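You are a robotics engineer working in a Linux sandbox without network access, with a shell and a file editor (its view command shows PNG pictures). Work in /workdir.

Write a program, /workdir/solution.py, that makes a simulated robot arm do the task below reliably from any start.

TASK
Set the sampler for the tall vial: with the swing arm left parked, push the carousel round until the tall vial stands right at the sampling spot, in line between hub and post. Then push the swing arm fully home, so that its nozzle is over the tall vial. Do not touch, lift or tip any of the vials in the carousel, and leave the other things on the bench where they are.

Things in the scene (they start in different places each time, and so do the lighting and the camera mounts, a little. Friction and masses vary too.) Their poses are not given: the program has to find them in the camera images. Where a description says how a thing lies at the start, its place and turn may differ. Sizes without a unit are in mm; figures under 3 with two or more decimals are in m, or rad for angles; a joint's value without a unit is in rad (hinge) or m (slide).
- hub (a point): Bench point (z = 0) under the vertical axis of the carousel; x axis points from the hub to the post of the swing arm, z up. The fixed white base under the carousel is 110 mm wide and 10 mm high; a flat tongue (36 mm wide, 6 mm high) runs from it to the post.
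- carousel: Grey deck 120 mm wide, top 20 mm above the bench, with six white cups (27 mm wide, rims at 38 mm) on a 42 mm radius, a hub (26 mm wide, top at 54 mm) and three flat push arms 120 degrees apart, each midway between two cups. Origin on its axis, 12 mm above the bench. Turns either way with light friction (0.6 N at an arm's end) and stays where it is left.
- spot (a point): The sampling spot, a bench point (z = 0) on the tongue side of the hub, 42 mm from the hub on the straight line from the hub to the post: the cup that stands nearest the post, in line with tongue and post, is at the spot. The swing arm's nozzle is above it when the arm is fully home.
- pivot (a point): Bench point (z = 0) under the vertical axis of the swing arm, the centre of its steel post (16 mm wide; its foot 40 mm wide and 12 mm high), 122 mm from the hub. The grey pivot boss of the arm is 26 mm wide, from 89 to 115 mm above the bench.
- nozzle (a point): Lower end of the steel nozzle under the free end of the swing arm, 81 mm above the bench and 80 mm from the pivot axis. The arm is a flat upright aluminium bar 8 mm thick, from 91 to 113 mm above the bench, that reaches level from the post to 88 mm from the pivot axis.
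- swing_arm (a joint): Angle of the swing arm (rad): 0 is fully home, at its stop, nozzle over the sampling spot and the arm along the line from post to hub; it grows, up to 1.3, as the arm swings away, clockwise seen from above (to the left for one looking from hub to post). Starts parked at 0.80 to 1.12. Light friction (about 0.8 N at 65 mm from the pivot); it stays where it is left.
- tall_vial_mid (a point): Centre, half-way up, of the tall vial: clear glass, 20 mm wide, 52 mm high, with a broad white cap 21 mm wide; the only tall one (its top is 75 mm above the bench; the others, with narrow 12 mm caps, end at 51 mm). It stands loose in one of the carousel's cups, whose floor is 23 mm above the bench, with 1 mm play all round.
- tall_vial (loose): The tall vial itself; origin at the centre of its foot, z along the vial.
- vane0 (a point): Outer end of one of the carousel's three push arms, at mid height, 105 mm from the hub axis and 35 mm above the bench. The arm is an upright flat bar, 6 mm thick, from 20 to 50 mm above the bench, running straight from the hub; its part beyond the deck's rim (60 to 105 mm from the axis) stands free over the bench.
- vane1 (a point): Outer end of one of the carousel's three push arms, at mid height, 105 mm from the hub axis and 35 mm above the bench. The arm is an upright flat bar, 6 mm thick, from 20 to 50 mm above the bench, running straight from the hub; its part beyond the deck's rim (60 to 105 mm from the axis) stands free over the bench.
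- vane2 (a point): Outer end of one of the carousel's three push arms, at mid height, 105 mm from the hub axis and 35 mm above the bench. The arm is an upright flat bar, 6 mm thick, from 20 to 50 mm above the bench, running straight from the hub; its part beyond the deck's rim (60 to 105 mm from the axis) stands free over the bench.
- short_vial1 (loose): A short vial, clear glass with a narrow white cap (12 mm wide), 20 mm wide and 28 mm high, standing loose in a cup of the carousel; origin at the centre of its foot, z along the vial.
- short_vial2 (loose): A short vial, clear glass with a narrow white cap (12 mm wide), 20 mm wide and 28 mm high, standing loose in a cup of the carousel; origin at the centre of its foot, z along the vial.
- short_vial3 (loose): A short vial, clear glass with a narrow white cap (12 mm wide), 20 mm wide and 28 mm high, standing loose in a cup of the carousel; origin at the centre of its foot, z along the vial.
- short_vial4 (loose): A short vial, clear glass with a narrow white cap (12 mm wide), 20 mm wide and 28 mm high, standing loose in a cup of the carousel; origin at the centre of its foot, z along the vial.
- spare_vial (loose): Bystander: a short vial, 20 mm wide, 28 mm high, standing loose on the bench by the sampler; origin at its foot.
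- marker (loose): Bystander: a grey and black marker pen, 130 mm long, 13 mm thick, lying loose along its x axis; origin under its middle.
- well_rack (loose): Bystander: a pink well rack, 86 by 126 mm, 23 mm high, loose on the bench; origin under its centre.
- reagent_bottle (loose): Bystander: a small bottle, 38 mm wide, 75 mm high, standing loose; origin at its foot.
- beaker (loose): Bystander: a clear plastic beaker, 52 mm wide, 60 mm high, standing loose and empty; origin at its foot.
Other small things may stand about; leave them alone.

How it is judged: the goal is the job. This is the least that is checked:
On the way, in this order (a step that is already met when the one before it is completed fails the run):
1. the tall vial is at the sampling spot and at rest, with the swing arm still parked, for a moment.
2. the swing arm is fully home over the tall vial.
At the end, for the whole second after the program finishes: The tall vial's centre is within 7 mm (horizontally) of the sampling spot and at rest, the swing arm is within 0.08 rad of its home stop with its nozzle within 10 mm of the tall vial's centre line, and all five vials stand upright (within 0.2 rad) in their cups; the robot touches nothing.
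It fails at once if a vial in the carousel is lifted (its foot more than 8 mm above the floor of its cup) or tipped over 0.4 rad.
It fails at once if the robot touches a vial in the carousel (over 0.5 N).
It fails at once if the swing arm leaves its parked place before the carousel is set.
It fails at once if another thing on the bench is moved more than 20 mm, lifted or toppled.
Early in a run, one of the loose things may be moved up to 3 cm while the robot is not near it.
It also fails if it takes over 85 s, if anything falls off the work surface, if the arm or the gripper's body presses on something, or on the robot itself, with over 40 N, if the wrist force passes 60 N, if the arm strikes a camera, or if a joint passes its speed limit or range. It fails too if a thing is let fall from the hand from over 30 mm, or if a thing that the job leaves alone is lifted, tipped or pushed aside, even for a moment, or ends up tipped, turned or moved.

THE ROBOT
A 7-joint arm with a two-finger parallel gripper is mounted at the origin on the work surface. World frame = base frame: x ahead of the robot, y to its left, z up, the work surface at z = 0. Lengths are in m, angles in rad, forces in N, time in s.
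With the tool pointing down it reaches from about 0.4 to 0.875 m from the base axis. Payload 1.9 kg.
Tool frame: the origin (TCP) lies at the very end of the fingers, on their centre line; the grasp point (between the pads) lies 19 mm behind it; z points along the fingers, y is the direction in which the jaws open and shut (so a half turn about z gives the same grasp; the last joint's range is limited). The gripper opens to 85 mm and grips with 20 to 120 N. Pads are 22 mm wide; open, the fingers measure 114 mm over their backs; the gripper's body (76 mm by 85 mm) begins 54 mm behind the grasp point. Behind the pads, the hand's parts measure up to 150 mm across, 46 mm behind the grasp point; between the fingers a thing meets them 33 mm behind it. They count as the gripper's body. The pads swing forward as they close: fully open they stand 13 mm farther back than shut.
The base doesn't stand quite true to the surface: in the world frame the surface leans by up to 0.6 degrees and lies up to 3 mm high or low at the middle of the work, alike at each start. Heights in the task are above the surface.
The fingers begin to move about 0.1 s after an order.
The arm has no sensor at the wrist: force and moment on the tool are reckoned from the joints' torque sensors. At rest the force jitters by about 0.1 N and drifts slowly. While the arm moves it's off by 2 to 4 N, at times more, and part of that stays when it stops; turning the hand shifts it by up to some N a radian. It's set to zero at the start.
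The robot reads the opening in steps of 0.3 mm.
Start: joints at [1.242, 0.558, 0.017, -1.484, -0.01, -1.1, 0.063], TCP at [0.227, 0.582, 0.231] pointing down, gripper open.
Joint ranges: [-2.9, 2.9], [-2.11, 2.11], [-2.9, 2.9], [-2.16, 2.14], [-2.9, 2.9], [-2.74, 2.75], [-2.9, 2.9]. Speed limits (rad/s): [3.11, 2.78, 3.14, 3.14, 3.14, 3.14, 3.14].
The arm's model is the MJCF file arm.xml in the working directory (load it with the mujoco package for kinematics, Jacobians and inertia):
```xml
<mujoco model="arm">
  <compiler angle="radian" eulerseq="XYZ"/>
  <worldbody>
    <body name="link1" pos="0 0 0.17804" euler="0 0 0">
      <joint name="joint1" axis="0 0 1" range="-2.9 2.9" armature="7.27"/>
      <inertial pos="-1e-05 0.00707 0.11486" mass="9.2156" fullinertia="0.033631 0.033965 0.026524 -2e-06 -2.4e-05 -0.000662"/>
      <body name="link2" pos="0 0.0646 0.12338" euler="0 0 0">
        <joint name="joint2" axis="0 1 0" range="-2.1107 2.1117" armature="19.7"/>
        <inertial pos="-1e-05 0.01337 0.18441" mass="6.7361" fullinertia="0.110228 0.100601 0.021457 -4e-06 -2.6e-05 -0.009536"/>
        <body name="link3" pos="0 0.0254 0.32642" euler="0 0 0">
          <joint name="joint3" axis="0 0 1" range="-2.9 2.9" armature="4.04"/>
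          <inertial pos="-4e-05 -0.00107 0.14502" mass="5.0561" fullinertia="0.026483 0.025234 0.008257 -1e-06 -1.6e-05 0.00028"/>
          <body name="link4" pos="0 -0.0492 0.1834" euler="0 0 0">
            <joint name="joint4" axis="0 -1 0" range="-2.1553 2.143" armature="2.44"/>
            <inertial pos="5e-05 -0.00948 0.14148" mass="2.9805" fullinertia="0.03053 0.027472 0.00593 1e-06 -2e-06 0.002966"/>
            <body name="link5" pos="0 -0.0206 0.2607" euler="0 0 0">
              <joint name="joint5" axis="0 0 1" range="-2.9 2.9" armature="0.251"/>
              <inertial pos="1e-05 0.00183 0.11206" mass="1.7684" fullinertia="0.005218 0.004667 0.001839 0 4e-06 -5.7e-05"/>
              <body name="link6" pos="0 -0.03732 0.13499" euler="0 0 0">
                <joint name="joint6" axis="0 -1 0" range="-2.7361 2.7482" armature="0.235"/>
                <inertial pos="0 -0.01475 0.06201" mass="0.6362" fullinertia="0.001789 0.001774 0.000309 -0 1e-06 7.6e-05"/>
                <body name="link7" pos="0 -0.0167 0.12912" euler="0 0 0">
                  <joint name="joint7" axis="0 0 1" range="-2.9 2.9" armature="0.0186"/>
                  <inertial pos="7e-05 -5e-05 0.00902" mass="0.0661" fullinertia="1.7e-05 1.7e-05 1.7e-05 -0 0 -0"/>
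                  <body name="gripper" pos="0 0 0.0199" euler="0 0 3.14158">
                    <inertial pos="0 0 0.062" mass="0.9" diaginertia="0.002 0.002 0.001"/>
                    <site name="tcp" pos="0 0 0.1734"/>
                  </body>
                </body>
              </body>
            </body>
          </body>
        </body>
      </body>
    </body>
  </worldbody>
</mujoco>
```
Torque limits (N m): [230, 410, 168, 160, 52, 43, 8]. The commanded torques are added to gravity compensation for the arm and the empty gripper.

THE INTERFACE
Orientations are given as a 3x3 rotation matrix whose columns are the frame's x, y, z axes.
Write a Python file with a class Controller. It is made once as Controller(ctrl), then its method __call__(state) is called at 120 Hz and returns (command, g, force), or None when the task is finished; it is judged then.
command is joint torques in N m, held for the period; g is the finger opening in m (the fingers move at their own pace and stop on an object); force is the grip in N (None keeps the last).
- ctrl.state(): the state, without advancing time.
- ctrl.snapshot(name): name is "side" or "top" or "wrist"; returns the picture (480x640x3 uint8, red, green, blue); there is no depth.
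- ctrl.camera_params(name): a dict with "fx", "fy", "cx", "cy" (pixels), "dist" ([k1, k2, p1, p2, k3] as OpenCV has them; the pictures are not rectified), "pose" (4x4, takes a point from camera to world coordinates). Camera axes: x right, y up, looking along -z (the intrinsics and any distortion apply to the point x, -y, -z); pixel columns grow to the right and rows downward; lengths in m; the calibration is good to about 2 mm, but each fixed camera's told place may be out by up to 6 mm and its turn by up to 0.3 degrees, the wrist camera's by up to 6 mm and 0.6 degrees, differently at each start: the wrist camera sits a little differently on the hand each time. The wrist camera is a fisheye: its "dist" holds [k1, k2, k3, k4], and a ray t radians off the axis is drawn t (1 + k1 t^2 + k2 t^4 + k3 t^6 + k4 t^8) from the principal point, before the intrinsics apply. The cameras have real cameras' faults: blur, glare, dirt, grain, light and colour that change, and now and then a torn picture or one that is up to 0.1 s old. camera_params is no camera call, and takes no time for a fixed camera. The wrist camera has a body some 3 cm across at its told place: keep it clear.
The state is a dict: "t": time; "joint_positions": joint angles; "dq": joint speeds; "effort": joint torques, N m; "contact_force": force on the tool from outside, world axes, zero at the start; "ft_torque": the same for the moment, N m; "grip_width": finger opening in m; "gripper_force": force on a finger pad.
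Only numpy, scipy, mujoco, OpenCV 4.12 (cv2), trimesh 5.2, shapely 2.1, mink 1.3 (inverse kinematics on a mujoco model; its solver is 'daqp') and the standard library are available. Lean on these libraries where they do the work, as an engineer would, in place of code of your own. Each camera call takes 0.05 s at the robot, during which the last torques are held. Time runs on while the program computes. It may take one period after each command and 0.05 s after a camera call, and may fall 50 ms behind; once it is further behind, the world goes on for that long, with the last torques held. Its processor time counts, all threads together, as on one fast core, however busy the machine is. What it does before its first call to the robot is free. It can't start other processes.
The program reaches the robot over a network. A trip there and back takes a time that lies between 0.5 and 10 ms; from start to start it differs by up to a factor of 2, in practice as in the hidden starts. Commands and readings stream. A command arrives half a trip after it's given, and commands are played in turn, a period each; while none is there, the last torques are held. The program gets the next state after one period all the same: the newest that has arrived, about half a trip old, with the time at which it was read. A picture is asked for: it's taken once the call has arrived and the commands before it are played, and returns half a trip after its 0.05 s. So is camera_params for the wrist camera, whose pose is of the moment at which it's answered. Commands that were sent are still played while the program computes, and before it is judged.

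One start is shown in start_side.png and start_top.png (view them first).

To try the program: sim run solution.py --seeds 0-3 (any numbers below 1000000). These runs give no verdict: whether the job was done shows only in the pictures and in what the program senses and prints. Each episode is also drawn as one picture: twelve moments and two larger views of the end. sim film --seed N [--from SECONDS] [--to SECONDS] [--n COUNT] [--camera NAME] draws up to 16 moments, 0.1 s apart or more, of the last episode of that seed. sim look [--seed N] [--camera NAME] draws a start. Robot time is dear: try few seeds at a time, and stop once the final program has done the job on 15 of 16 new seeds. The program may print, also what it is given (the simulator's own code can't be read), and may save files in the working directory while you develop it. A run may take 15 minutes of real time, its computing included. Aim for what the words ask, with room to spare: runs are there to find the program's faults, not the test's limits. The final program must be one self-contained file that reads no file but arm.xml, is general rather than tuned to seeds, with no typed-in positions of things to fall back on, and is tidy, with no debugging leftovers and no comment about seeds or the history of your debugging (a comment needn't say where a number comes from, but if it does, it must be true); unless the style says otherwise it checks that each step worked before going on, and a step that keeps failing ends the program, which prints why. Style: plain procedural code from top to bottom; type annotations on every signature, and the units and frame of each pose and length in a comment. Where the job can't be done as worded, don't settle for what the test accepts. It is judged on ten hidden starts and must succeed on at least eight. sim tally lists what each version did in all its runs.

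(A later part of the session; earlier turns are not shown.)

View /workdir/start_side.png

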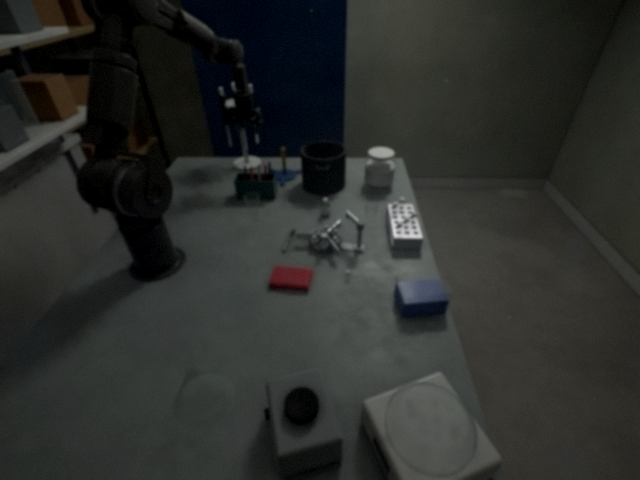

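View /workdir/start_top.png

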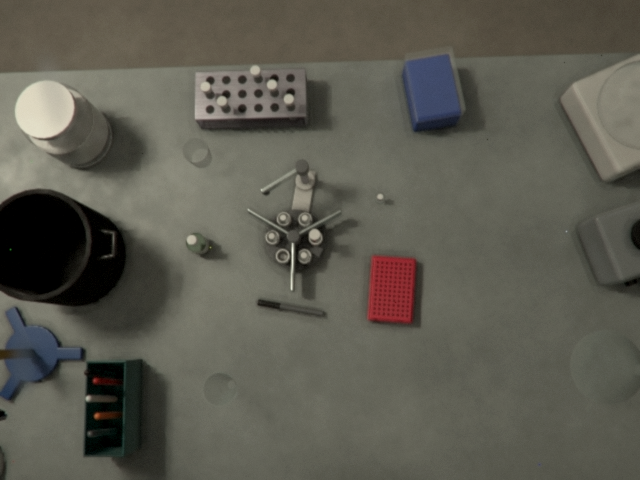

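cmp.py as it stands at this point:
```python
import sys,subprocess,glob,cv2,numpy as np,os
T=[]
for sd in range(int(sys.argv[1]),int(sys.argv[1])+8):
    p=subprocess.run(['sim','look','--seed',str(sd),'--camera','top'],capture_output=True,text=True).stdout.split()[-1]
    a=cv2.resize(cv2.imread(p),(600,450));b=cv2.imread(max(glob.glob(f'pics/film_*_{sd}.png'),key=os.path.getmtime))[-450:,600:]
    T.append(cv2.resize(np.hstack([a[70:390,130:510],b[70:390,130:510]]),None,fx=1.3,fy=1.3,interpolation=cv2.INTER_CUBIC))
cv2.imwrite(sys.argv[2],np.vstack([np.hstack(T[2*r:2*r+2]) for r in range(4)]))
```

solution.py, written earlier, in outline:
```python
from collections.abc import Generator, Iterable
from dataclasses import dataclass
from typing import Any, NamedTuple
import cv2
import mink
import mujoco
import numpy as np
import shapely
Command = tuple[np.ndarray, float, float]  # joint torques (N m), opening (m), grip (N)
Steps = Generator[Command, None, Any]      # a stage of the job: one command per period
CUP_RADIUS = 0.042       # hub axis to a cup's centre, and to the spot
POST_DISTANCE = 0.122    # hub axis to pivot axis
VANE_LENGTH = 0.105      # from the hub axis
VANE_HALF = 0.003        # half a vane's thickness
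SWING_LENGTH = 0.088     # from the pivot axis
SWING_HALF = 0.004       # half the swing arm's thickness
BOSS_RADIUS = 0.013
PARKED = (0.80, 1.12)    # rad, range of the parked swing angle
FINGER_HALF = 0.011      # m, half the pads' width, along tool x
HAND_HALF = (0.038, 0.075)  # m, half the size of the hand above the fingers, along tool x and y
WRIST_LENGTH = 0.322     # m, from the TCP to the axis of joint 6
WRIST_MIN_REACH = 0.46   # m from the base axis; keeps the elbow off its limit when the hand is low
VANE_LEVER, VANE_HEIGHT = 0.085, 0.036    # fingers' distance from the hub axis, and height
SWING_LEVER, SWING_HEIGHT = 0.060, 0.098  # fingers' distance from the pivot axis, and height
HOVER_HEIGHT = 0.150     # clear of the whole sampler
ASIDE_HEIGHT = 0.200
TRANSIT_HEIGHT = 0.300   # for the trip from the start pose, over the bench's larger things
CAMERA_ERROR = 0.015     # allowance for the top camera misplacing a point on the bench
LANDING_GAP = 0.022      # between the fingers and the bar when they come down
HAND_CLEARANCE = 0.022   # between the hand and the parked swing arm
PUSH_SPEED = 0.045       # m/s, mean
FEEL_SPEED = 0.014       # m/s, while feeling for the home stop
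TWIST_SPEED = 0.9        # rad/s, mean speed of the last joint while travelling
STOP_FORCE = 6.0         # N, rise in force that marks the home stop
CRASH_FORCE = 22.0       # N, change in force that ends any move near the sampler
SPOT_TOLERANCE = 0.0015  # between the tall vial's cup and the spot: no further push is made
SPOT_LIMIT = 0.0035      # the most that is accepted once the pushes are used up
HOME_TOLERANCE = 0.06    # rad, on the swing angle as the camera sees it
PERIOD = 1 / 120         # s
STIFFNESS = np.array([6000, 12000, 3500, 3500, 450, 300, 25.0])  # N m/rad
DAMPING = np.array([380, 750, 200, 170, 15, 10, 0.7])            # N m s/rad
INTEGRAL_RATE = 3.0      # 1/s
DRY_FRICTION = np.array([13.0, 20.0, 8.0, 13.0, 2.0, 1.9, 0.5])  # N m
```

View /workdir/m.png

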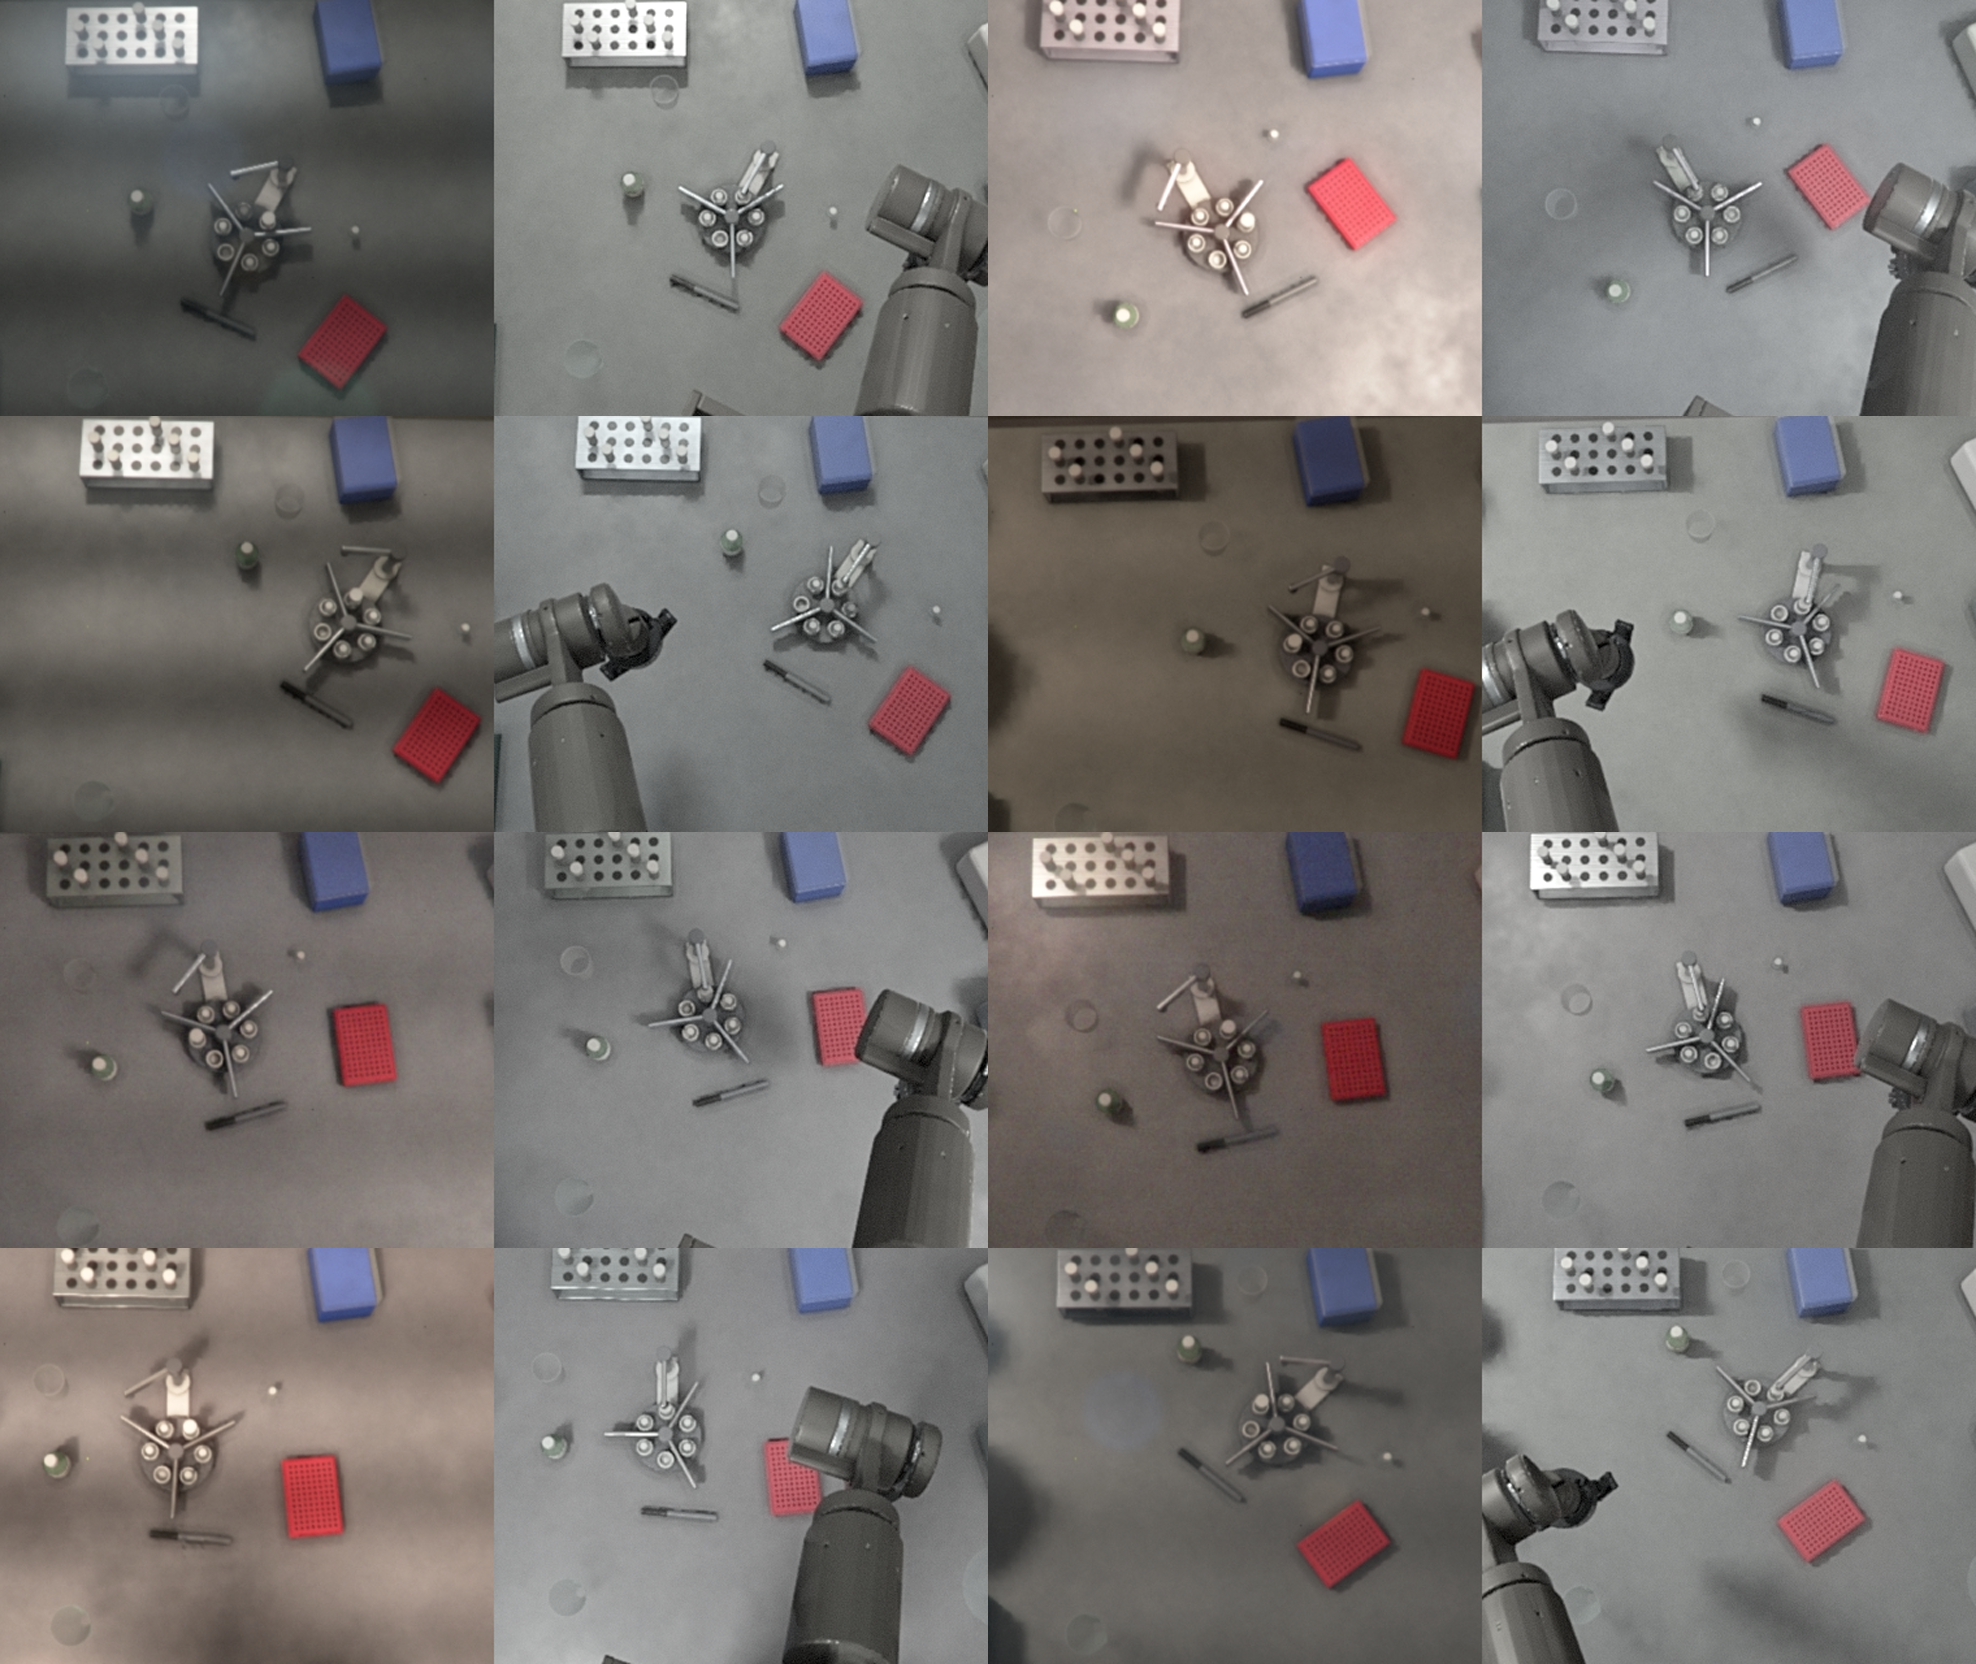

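```bash
cd /workdir; sim run solution.py --seeds 2000-2007 2>&1 | grep -v drawn | sed 's/(forces smoothed.*limit)//'; python cmp.py 2000 m.png
```

View /workdir/m.png

```text
seed 2000: ran (35.31 s, 1.99 s of it while the program computed)
  peaks : {'wrist_N': 9.54, 'joint_speed': 0.45}
  printed:
    sampler found: carousel must turn +92 degrees
    carousel pushed: tall vial 5.1 mm from the spot
    carousel pushed: tall vial 0.0 mm from the spot
    swing arm pushed: stop felt, arm seen at -0.025 rad
    done: swing arm home, tall vial 0.0 mm from the spot
seed 2001: ran (29.9 s, 1.64 s of it while the program computed)
  peaks : {'wrist_N': 10.95, 'joint_speed': 0.39}
  printed:
    sampler found: carousel must turn -36 degrees
    carousel pushed: tall vial 2.8 mm from the spot
    carousel pushed: tall vial 0.6 mm from the spot
    swing arm pushed: stop felt, arm seen at +0.006 rad
    done: swing arm home, tall vial 0.6 mm from the spot
seed 2002: ran (34.56 s, 1.87 s of it while the program computed)
  peaks : {'wrist_N': 10.32, 'joint_speed': 0.43}
  printed:
    sampler found: carousel must turn -84 degrees
    carousel pushed: tall vial 3.7 mm from the spot
    carousel pushed: tall vial 0.6 mm from the spot
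    swing arm pushed: stop felt, arm seen at +0.001 rad
    done: swing arm home, tall vial 0.5 mm from the spot
seed 2003: ran (33.09 s, 1.77 s of it while the program computed)
  peaks : {'wrist_N': 9.59, 'joint_speed': 0.45}
  printed:
    sampler found: carousel must turn +95 degrees
    carousel pushed: tall vial 6.7 mm from the spot
    carousel pushed: tall vial 0.2 mm from the spot
    swing arm pushed: stop felt, arm seen at +0.010 rad
    done: swing arm home, tall vial 0.2 mm from the spot
seed 2004: ran (42.9 s, 2.02 s of it while the program computed)
  peaks : {'wrist_N': 12.02, 'joint_speed': 0.46}
  printed:
    sampler found: carousel must turn -91 degrees
    carousel pushed: tall vial 4.9 mm from the spot
    carousel pushed: tall vial 0.2 mm from the spot
    swing arm pushed: stop felt, arm seen at +0.061 rad
    swing arm pushed: stop felt, arm seen at +0.060 rad
    done: swing arm home, tall vial 0.2 mm from the spot
seed 2005: ran (31.06 s, 1.72 s of it while the program computed)
  peaks : {'wrist_N': 9.89, 'joint_speed': 0.41}
  printed:
    sampler found: carousel must turn +26 degrees
    carousel pushed: tall vial 5.6 mm from the spot
    carousel pushed: tall vial 0.1 mm from the spot
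    swing arm pushed: stop felt, arm seen at +0.002 rad
    done: swing arm home, tall vial 0.1 mm from the spot
seed 2006: ran (32.42 s, 1.95 s of it while the program computed)
  peaks : {'wrist_N': 11.46, 'joint_speed': 0.45}
  printed:
    sampler found: carousel must turn +32 degrees
    carousel pushed: tall vial 4.1 mm from the spot
    carousel pushed: tall vial 0.4 mm from the spot
    swing arm pushed: stop felt, arm seen at +0.015 rad
    done: swing arm home, tall vial 0.4 mm from the spot
seed 2007: ran (32.62 s, 1.43 s of it while the program computed)
  peaks : {'wrist_N': 10.65, 'joint_speed': 0.46}
  printed:
    sampler found: carousel must turn -22 degrees
    carousel pushed: tall vial 3.9 mm from the spot
    carousel pushed: tall vial 0.3 mm from the spot
    swing arm pushed: stop felt, arm seen at +0.009 rad
    done: swing arm home, tall vial 0.3 mm from the spot
8 run
```

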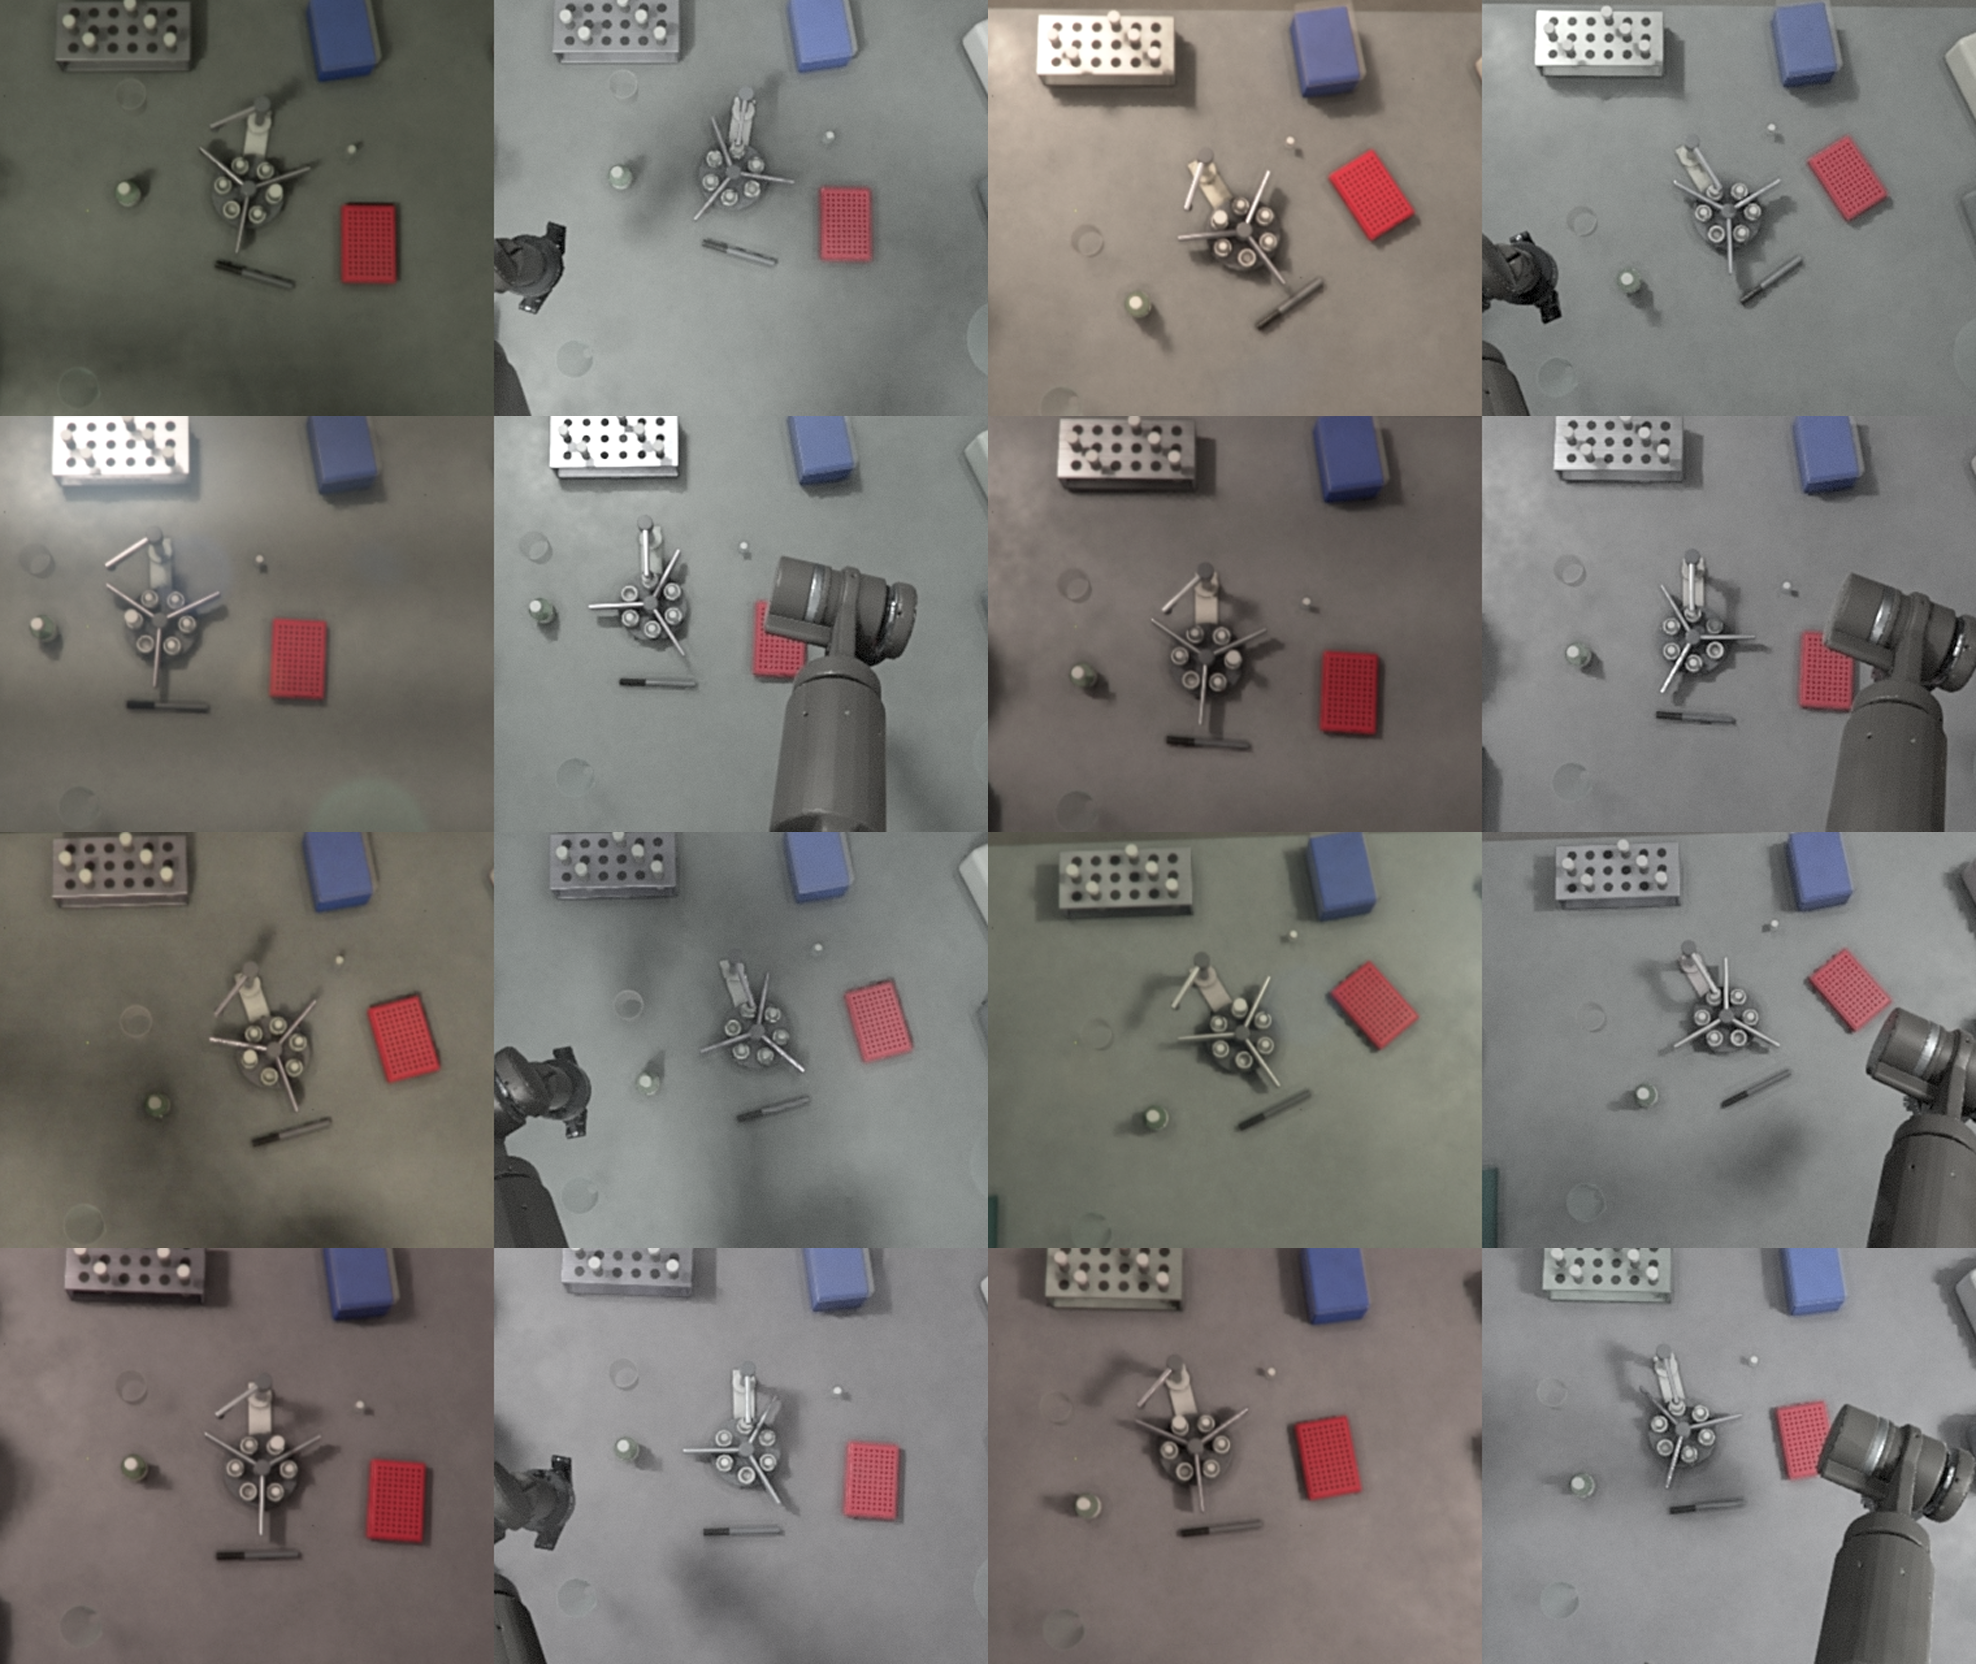

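```bash
cd /workdir; cat solution.py devtail.py > dev.py; sim run dev.py --seeds 2004 | grep -v drawn; python an.py 1; python - <<'E'
import glob,os,pickle
from solution import *
P,L,M=pickle.load(open(max(glob.glob('data/r_*'),key=os.path.getmtime),'rb'))
g,cam,s,_,_=P[-1];s=Sampler(*s);v=window(g,cam,hub(s))
print([(round(a,2).item(),round(unexplained(v,s._replace(swing=a)),4)) for a in np.arange(-.1,.13,.02)])
c=v.corner.astype(int);o=cv2.normalize(cv2.resize(g[c[1]+15:c[1]+115,c[0]+40:c[0]+130],None,fx=8,fy=8,interpolation=cv2.INTER_CUBIC),None,0,255,cv2.NORM_MINMAX).astype(np.uint8)
o=cv2.cvtColor(o,cv2.COLOR_GRAY2BGR);O=[o]
for a,col in((0,(0,255,0)),(s.swing,(0,0,255))):
    k=o.copy();t=s._replace(swing=a)
    for z in (.113,.091):
        p=(project(cam,bar(pivot(t),swing_heading(t),0,.088,.004),z)-c-[40,15]+.5)*8
        cv2.polylines(k,[p.astype(np.int32)],True,col if z>.1 else (255,0,0))
    O.append(k)
cv2.imwrite('m0.png',np.hstack(O))
E
```

View /workdir/m0.png

View /workdir/m.png

```text
seed 2004: ran (42.9 s, 2.02 s of it while the program computed)
  peaks (forces smoothed over 0.04 s; joint_speed as a share of its limit): {'wrist_N': 12.02, 'joint_speed': 0.46}
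  printed:
    sampler found: carousel must turn -91 degrees
    carousel pushed: tall vial 4.9 mm from the spot
    carousel pushed: tall vial 0.2 mm from the spot
    swing arm pushed: stop felt, arm seen at +0.061 rad
    swing arm pushed: stop felt, arm seen at +0.060 rad
    done: swing arm home, tall vial 0.2 mm from the spot
    data/r_0.551_-0.042.pkl
1 run
data/r_0.551_-0.042.pkl
  t0.0 [ 0.551 -0.042  0.307  1.892  0.985] refit [ 0.    -0.     0.     0.     0.001] un 0.29 cap 0.23
  t14.9 [ 0.551 -0.042  0.307  0.422  0.986] refit [ 0.     0.    -0.002 -0.001 -0.001] un 0.27 cap 0.33
  t22.2 [ 0.551 -0.042  0.307  0.312  0.986] refit [ 0.     0.    -0.003  0.    -0.002] un 0.29 cap 0.35
  t31.0 [ 0.551 -0.042  0.307  0.312  0.061] refit [ 0.     0.    -0.006  0.001  0.002] un 0.31 cap -0.07
  t40.9 [ 0.551 -0.042  0.307  0.312  0.06 ] refit [ 0.     0.    -0.006  0.002  0.001] un 0.31 cap -0.06
  err low 0.0021 all 0.0048 F [ 5.133 15.548  3.748] q [1.251 0.751 0.017 2.067 0.01  1.251 2.286]
  stop at 3.6 mm past nominal True
  stop at 3.1 mm past nominal True
[(-0.1, 0.3634), (-0.08, 0.3549), (-0.06, 0.3411), (-0.04, 0.3285), (-0.02, 0.3212), (0.0, 0.318), (0.02, 0.3138), (0.04, 0.3101), (0.06, 0.3087), (0.08, 0.3098), (0.1, 0.3126), (0.12, 0.316)]
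```

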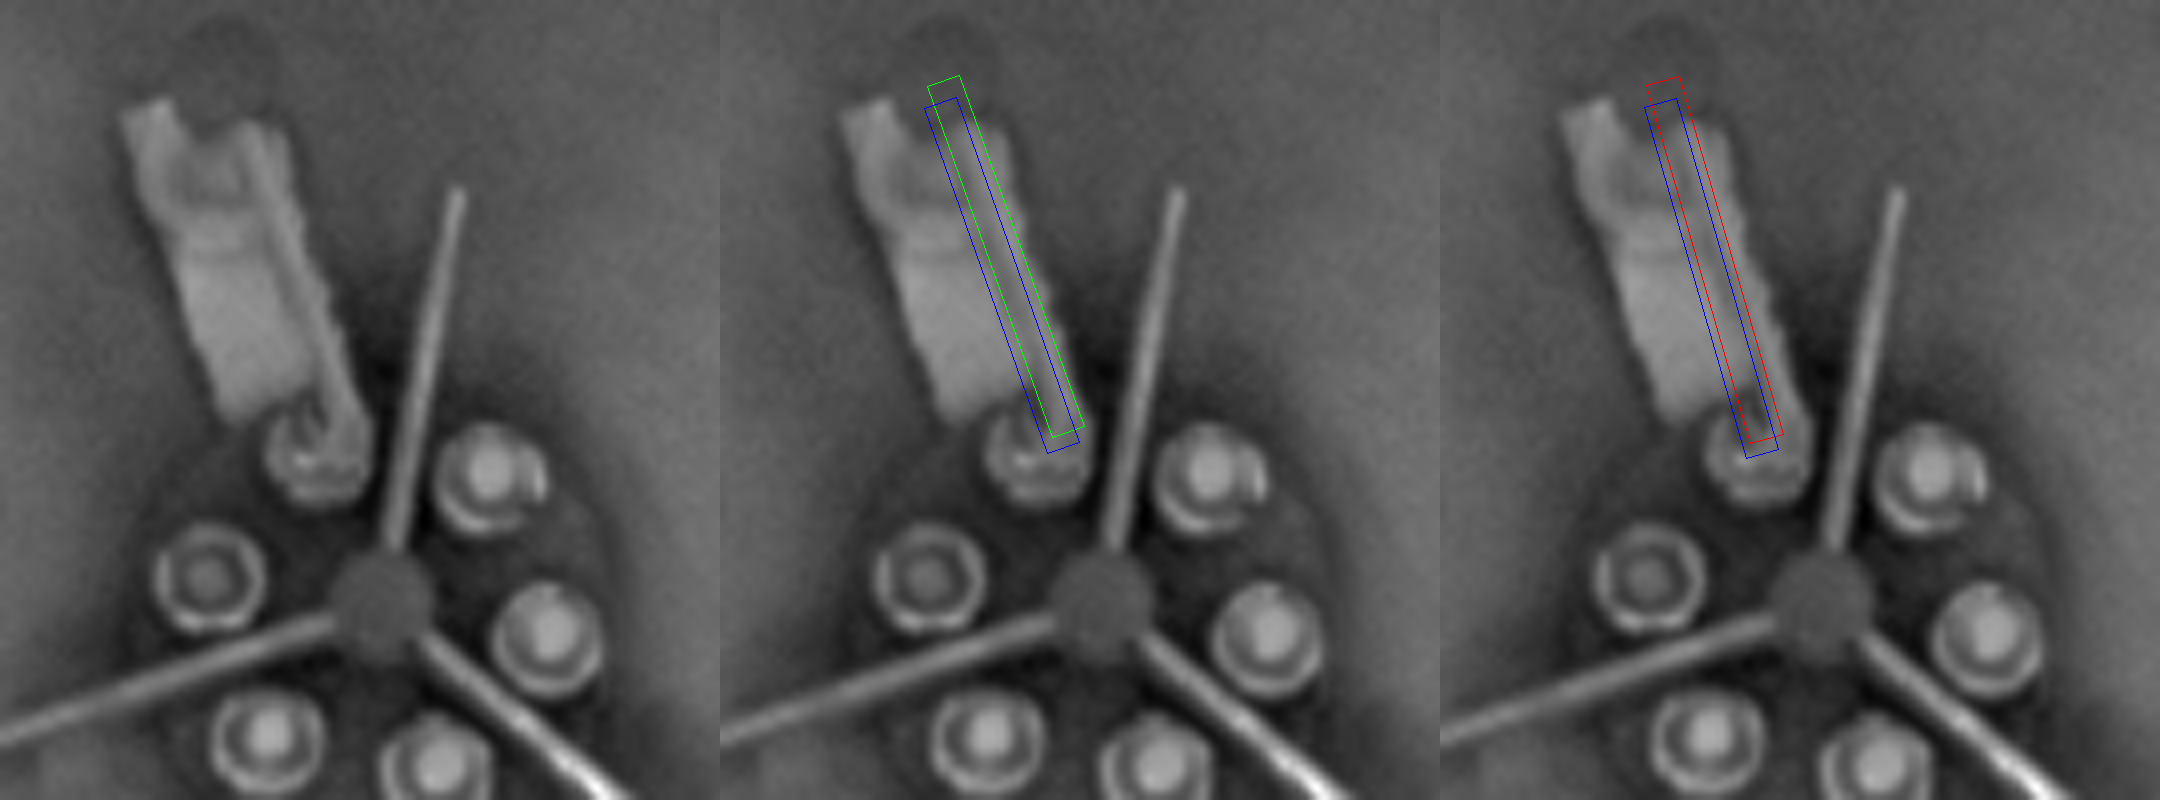

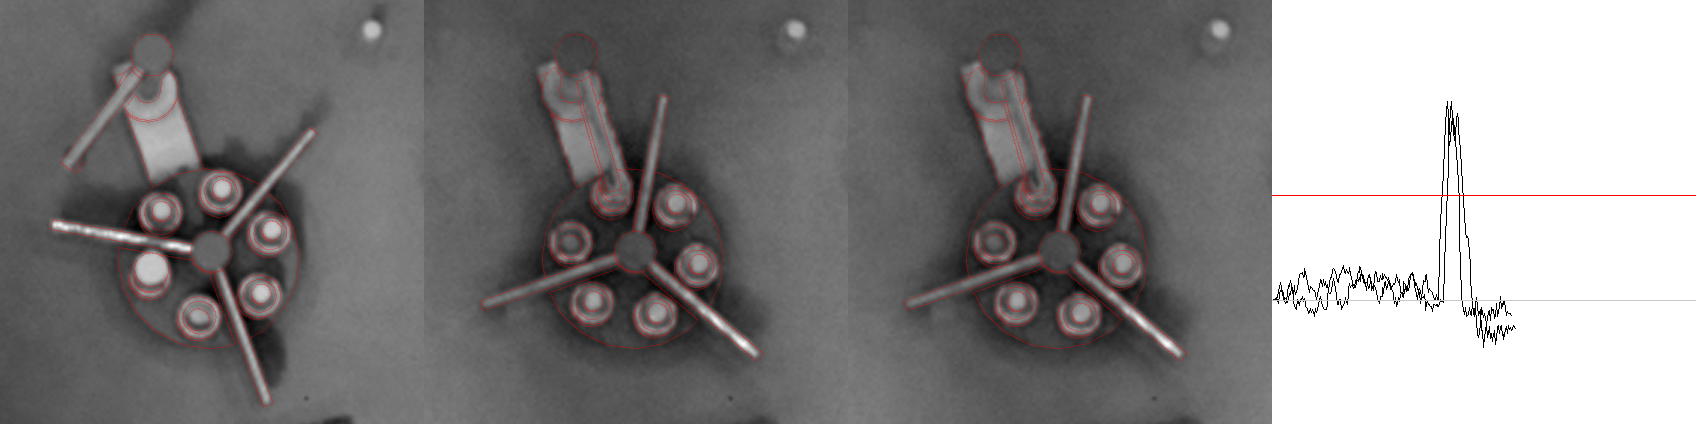

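```bash
cd /workdir; sim run solution.py --seeds 2008-2015 2>&1 | grep -v drawn | sed 's/(forces smoothed.*limit)//'; python cmp.py 2008 m.png; sim tally
```

View /workdir/m.png

```text
seed 2008: ran (30.89 s, 1.57 s of it while the program computed)
  peaks : {'wrist_N': 8.73, 'joint_speed': 0.42}
  printed:
    sampler found: carousel must turn -39 degrees
    carousel pushed: tall vial 7.1 mm from the spot
    carousel pushed: tall vial 0.1 mm from the spot
    swing arm pushed: stop felt, arm seen at -0.034 rad
    done: swing arm home, tall vial 0.0 mm from the spot
seed 2009: ran (35.66 s, 2.13 s of it while the program computed)
  peaks : {'wrist_N': 11.44, 'joint_speed': 0.46}
  printed:
    sampler found: carousel must turn +94 degrees
    carousel pushed: tall vial 8.3 mm from the spot
    carousel pushed: tall vial 0.2 mm from the spot
    swing arm pushed: stop felt, arm seen at +0.001 rad
    done: swing arm home, tall vial 0.2 mm from the spot
seed 2010: ran (33.2 s, 1.83 s of it while the program computed)
  peaks : {'wrist_N': 11.09, 'joint_speed': 0.44}
  printed:
    sampler found: carousel must turn -97 degrees
    carousel pushed: tall vial 8.7 mm from the spot
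    carousel pushed: tall vial 0.6 mm from the spot
    swing arm pushed: stop felt, arm seen at +0.002 rad
    done: swing arm home, tall vial 0.6 mm from the spot
seed 2011: ran (33.23 s, 1.22 s of it while the program computed)
  peaks : {'wrist_N': 9.62, 'joint_speed': 0.44}
  printed:
    sampler found: carousel must turn +82 degrees
    carousel pushed: tall vial 3.7 mm from the spot
    carousel pushed: tall vial 0.4 mm from the spot
    swing arm pushed: stop felt, arm seen at +0.006 rad
    done: swing arm home, tall vial 0.4 mm from the spot
seed 2012: ran (32.06 s, 1.95 s of it while the program computed)
  peaks : {'wrist_N': 9.87, 'joint_speed': 0.45}
  printed:
    sampler found: carousel must turn -88 degrees
    carousel pushed: tall vial 5.8 mm from the spot
    carousel pushed: tall vial 0.3 mm from the spot
    swing arm pushed: stop felt, arm seen at +0.012 rad
    done: swing arm home, tall vial 0.3 mm from the spot
seed 2013: ran (35.52 s, 1.9 s of it while the program computed)
  peaks : {'wrist_N': 11.84, 'joint_speed': 0.47}
  printed:
    sampler found: carousel must turn -100 degrees
    carousel pushed: tall vial 6.6 mm from the spot
    carousel pushed: tall vial 0.3 mm from the spot
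    swing arm pushed: stop felt, arm seen at +0.014 rad
    done: swing arm home, tall vial 0.3 mm from the spot
seed 2014: ran (33.67 s, 1.74 s of it while the program computed)
  peaks : {'wrist_N': 8.89, 'joint_speed': 0.44}
  printed:
    sampler found: carousel must turn +84 degrees
    carousel pushed: tall vial 5.0 mm from the spot
    carousel pushed: tall vial 0.2 mm from the spot
    swing arm pushed: stop felt, arm seen at +0.000 rad
    done: swing arm home, tall vial 0.2 mm from the spot
seed 2015: ran (33.61 s, 1.46 s of it while the program computed)
  peaks : {'wrist_N': 11.05, 'joint_speed': 0.46}
  printed:
    sampler found: carousel must turn -97 degrees
    carousel pushed: tall vial 3.5 mm from the spot
    carousel pushed: tall vial 0.2 mm from the spot
    swing arm pushed: stop felt, arm seen at +0.001 rad
    done: swing arm home, tall vial 0.2 mm from the spot
8 run
version 1, probe.py: 1 runs, on seeds 0; peak wrist force 0 N, highest fall 0 mm, largest shift of a thing to be left alone 0 mm
version 2, gather.py: 2 runs, on seeds 0-1; peak wrist force 3 N, highest fall 0 mm, largest shift of a thing to be left alone 0 mm
version 3, dev.py: 2 runs, on seeds 0-1; peak wrist force 13 N, highest fall 0 mm, largest shift of a thing to be left alone 0 mm
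version 4, dev.py: 4 runs, on seeds 11,20,23,25; peak wrist force 12 N, highest fall 0 mm, largest shift of a thing to be left alone 0 mm
version 5, solution.py: 8 runs, on seeds 1000-1007; peak wrist force 11 N, highest fall 0 mm, largest shift of a thing to be left alone 0 mm
version 6, solution.py as it stands: 16 runs, on seeds 2000-2015; peak wrist force 12 N, highest fall 0 mm, largest shift of a thing to be left alone 0 mm
version 7, dev.py: 1 runs, on seeds 2004; peak wrist force 12 N, highest fall 0 mm, largest shift of a thing to be left alone 0 mm
```

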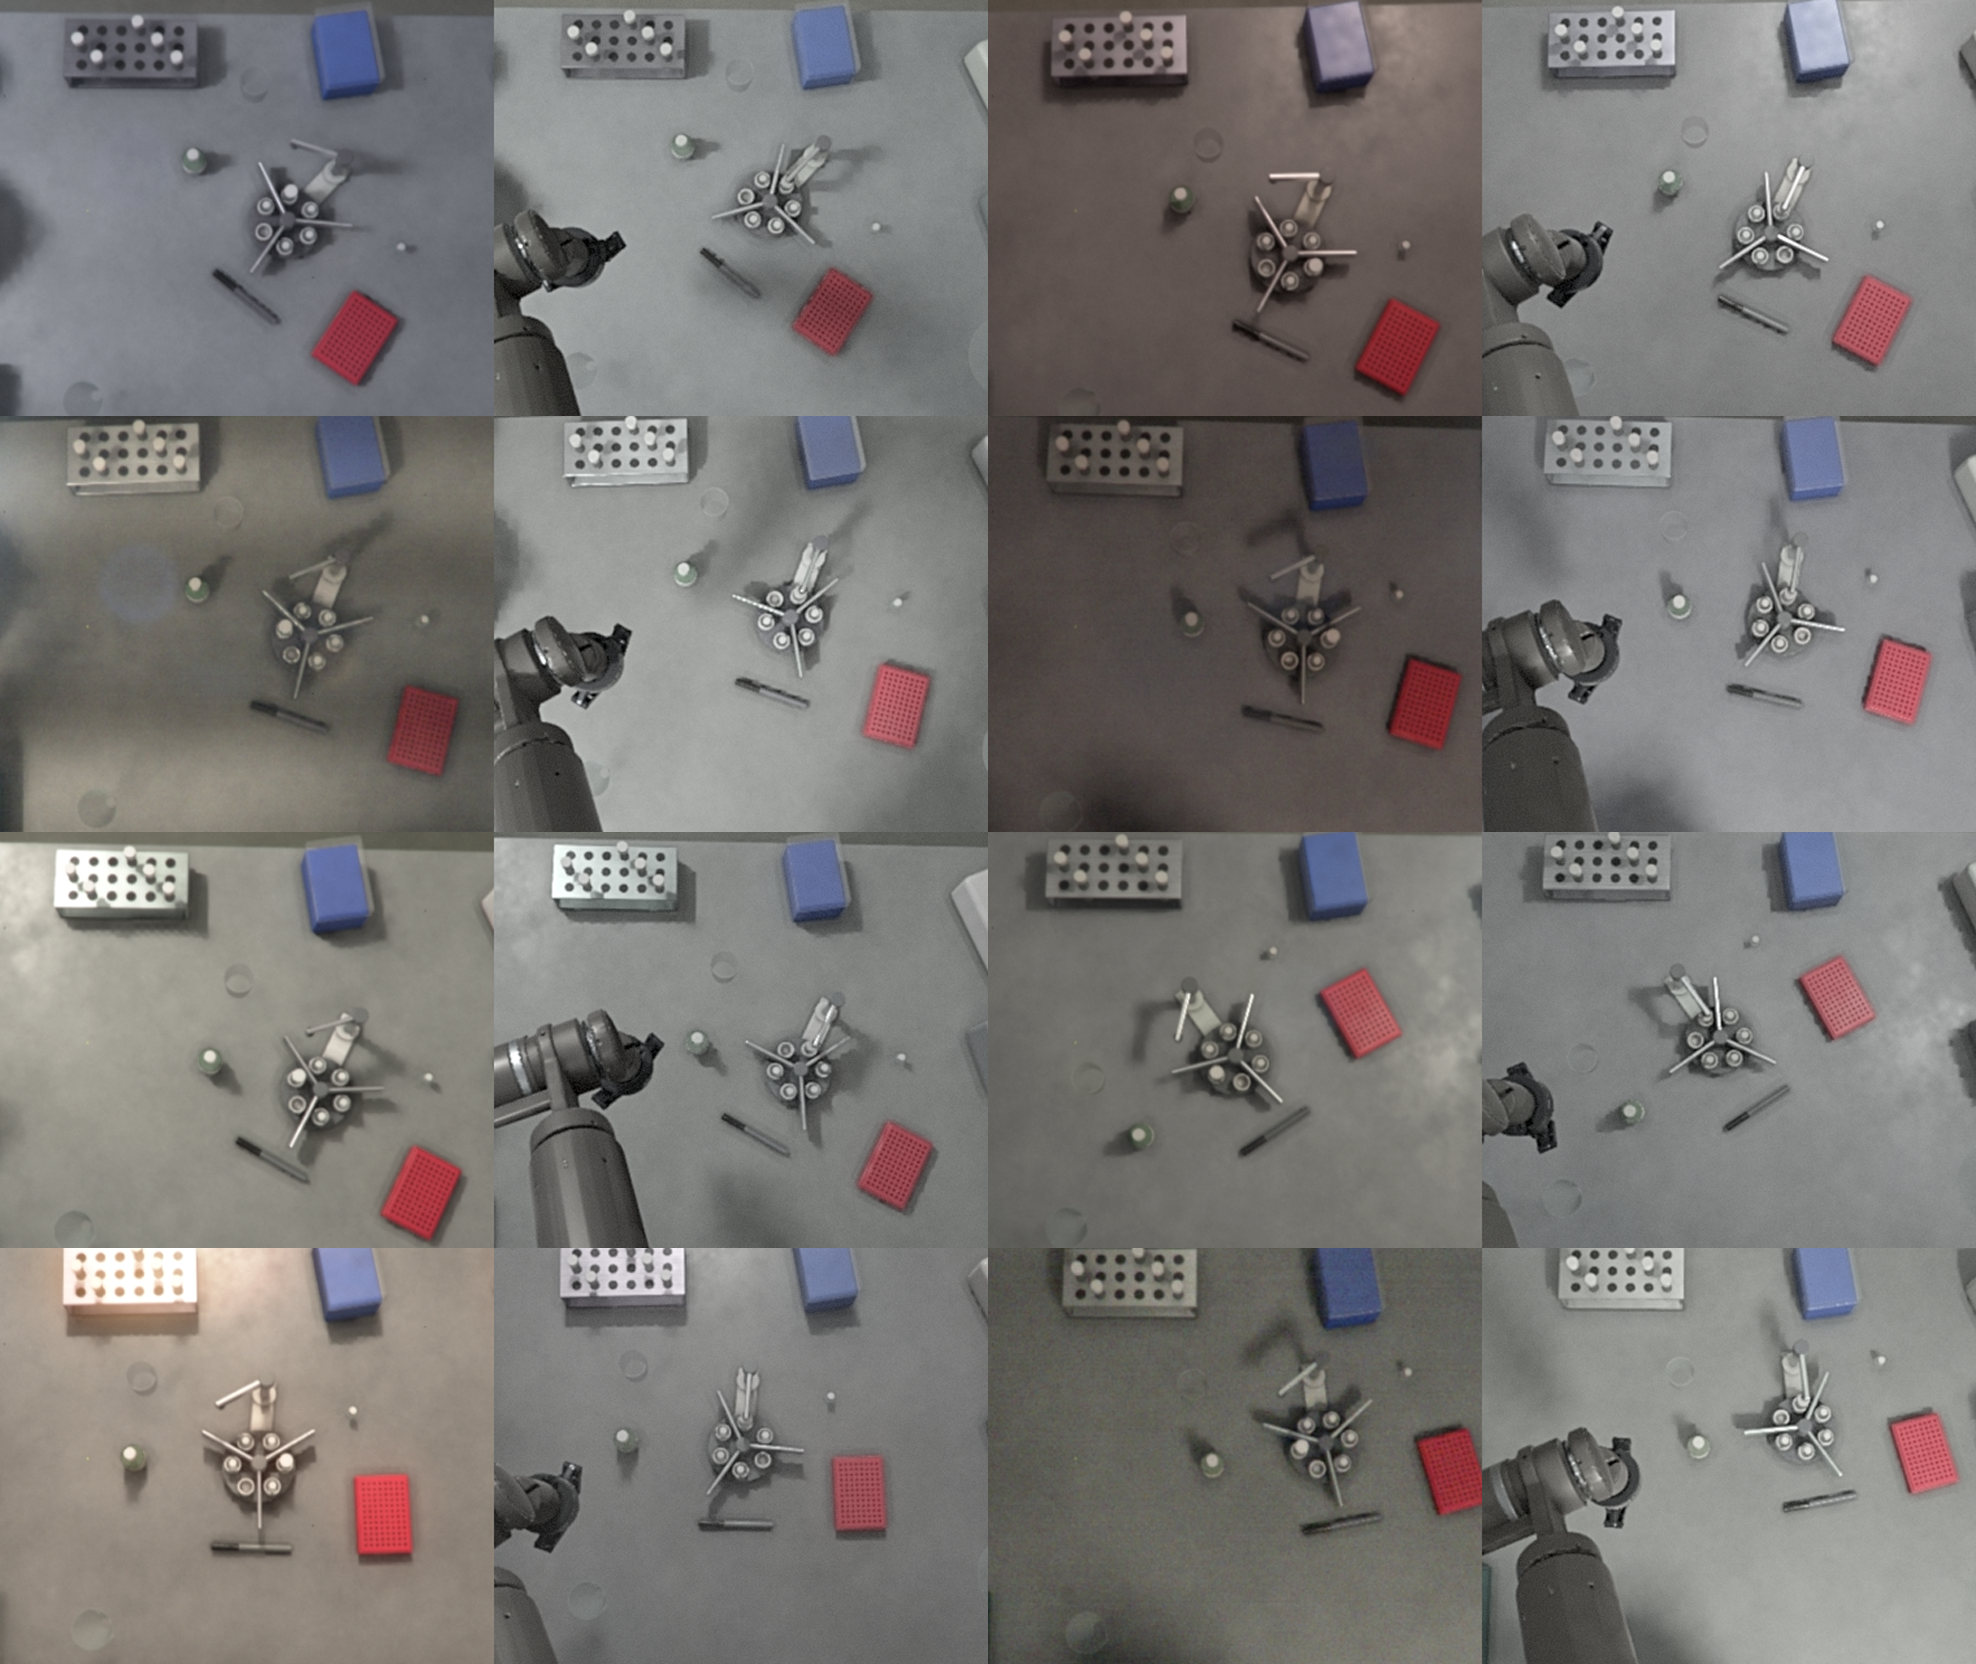

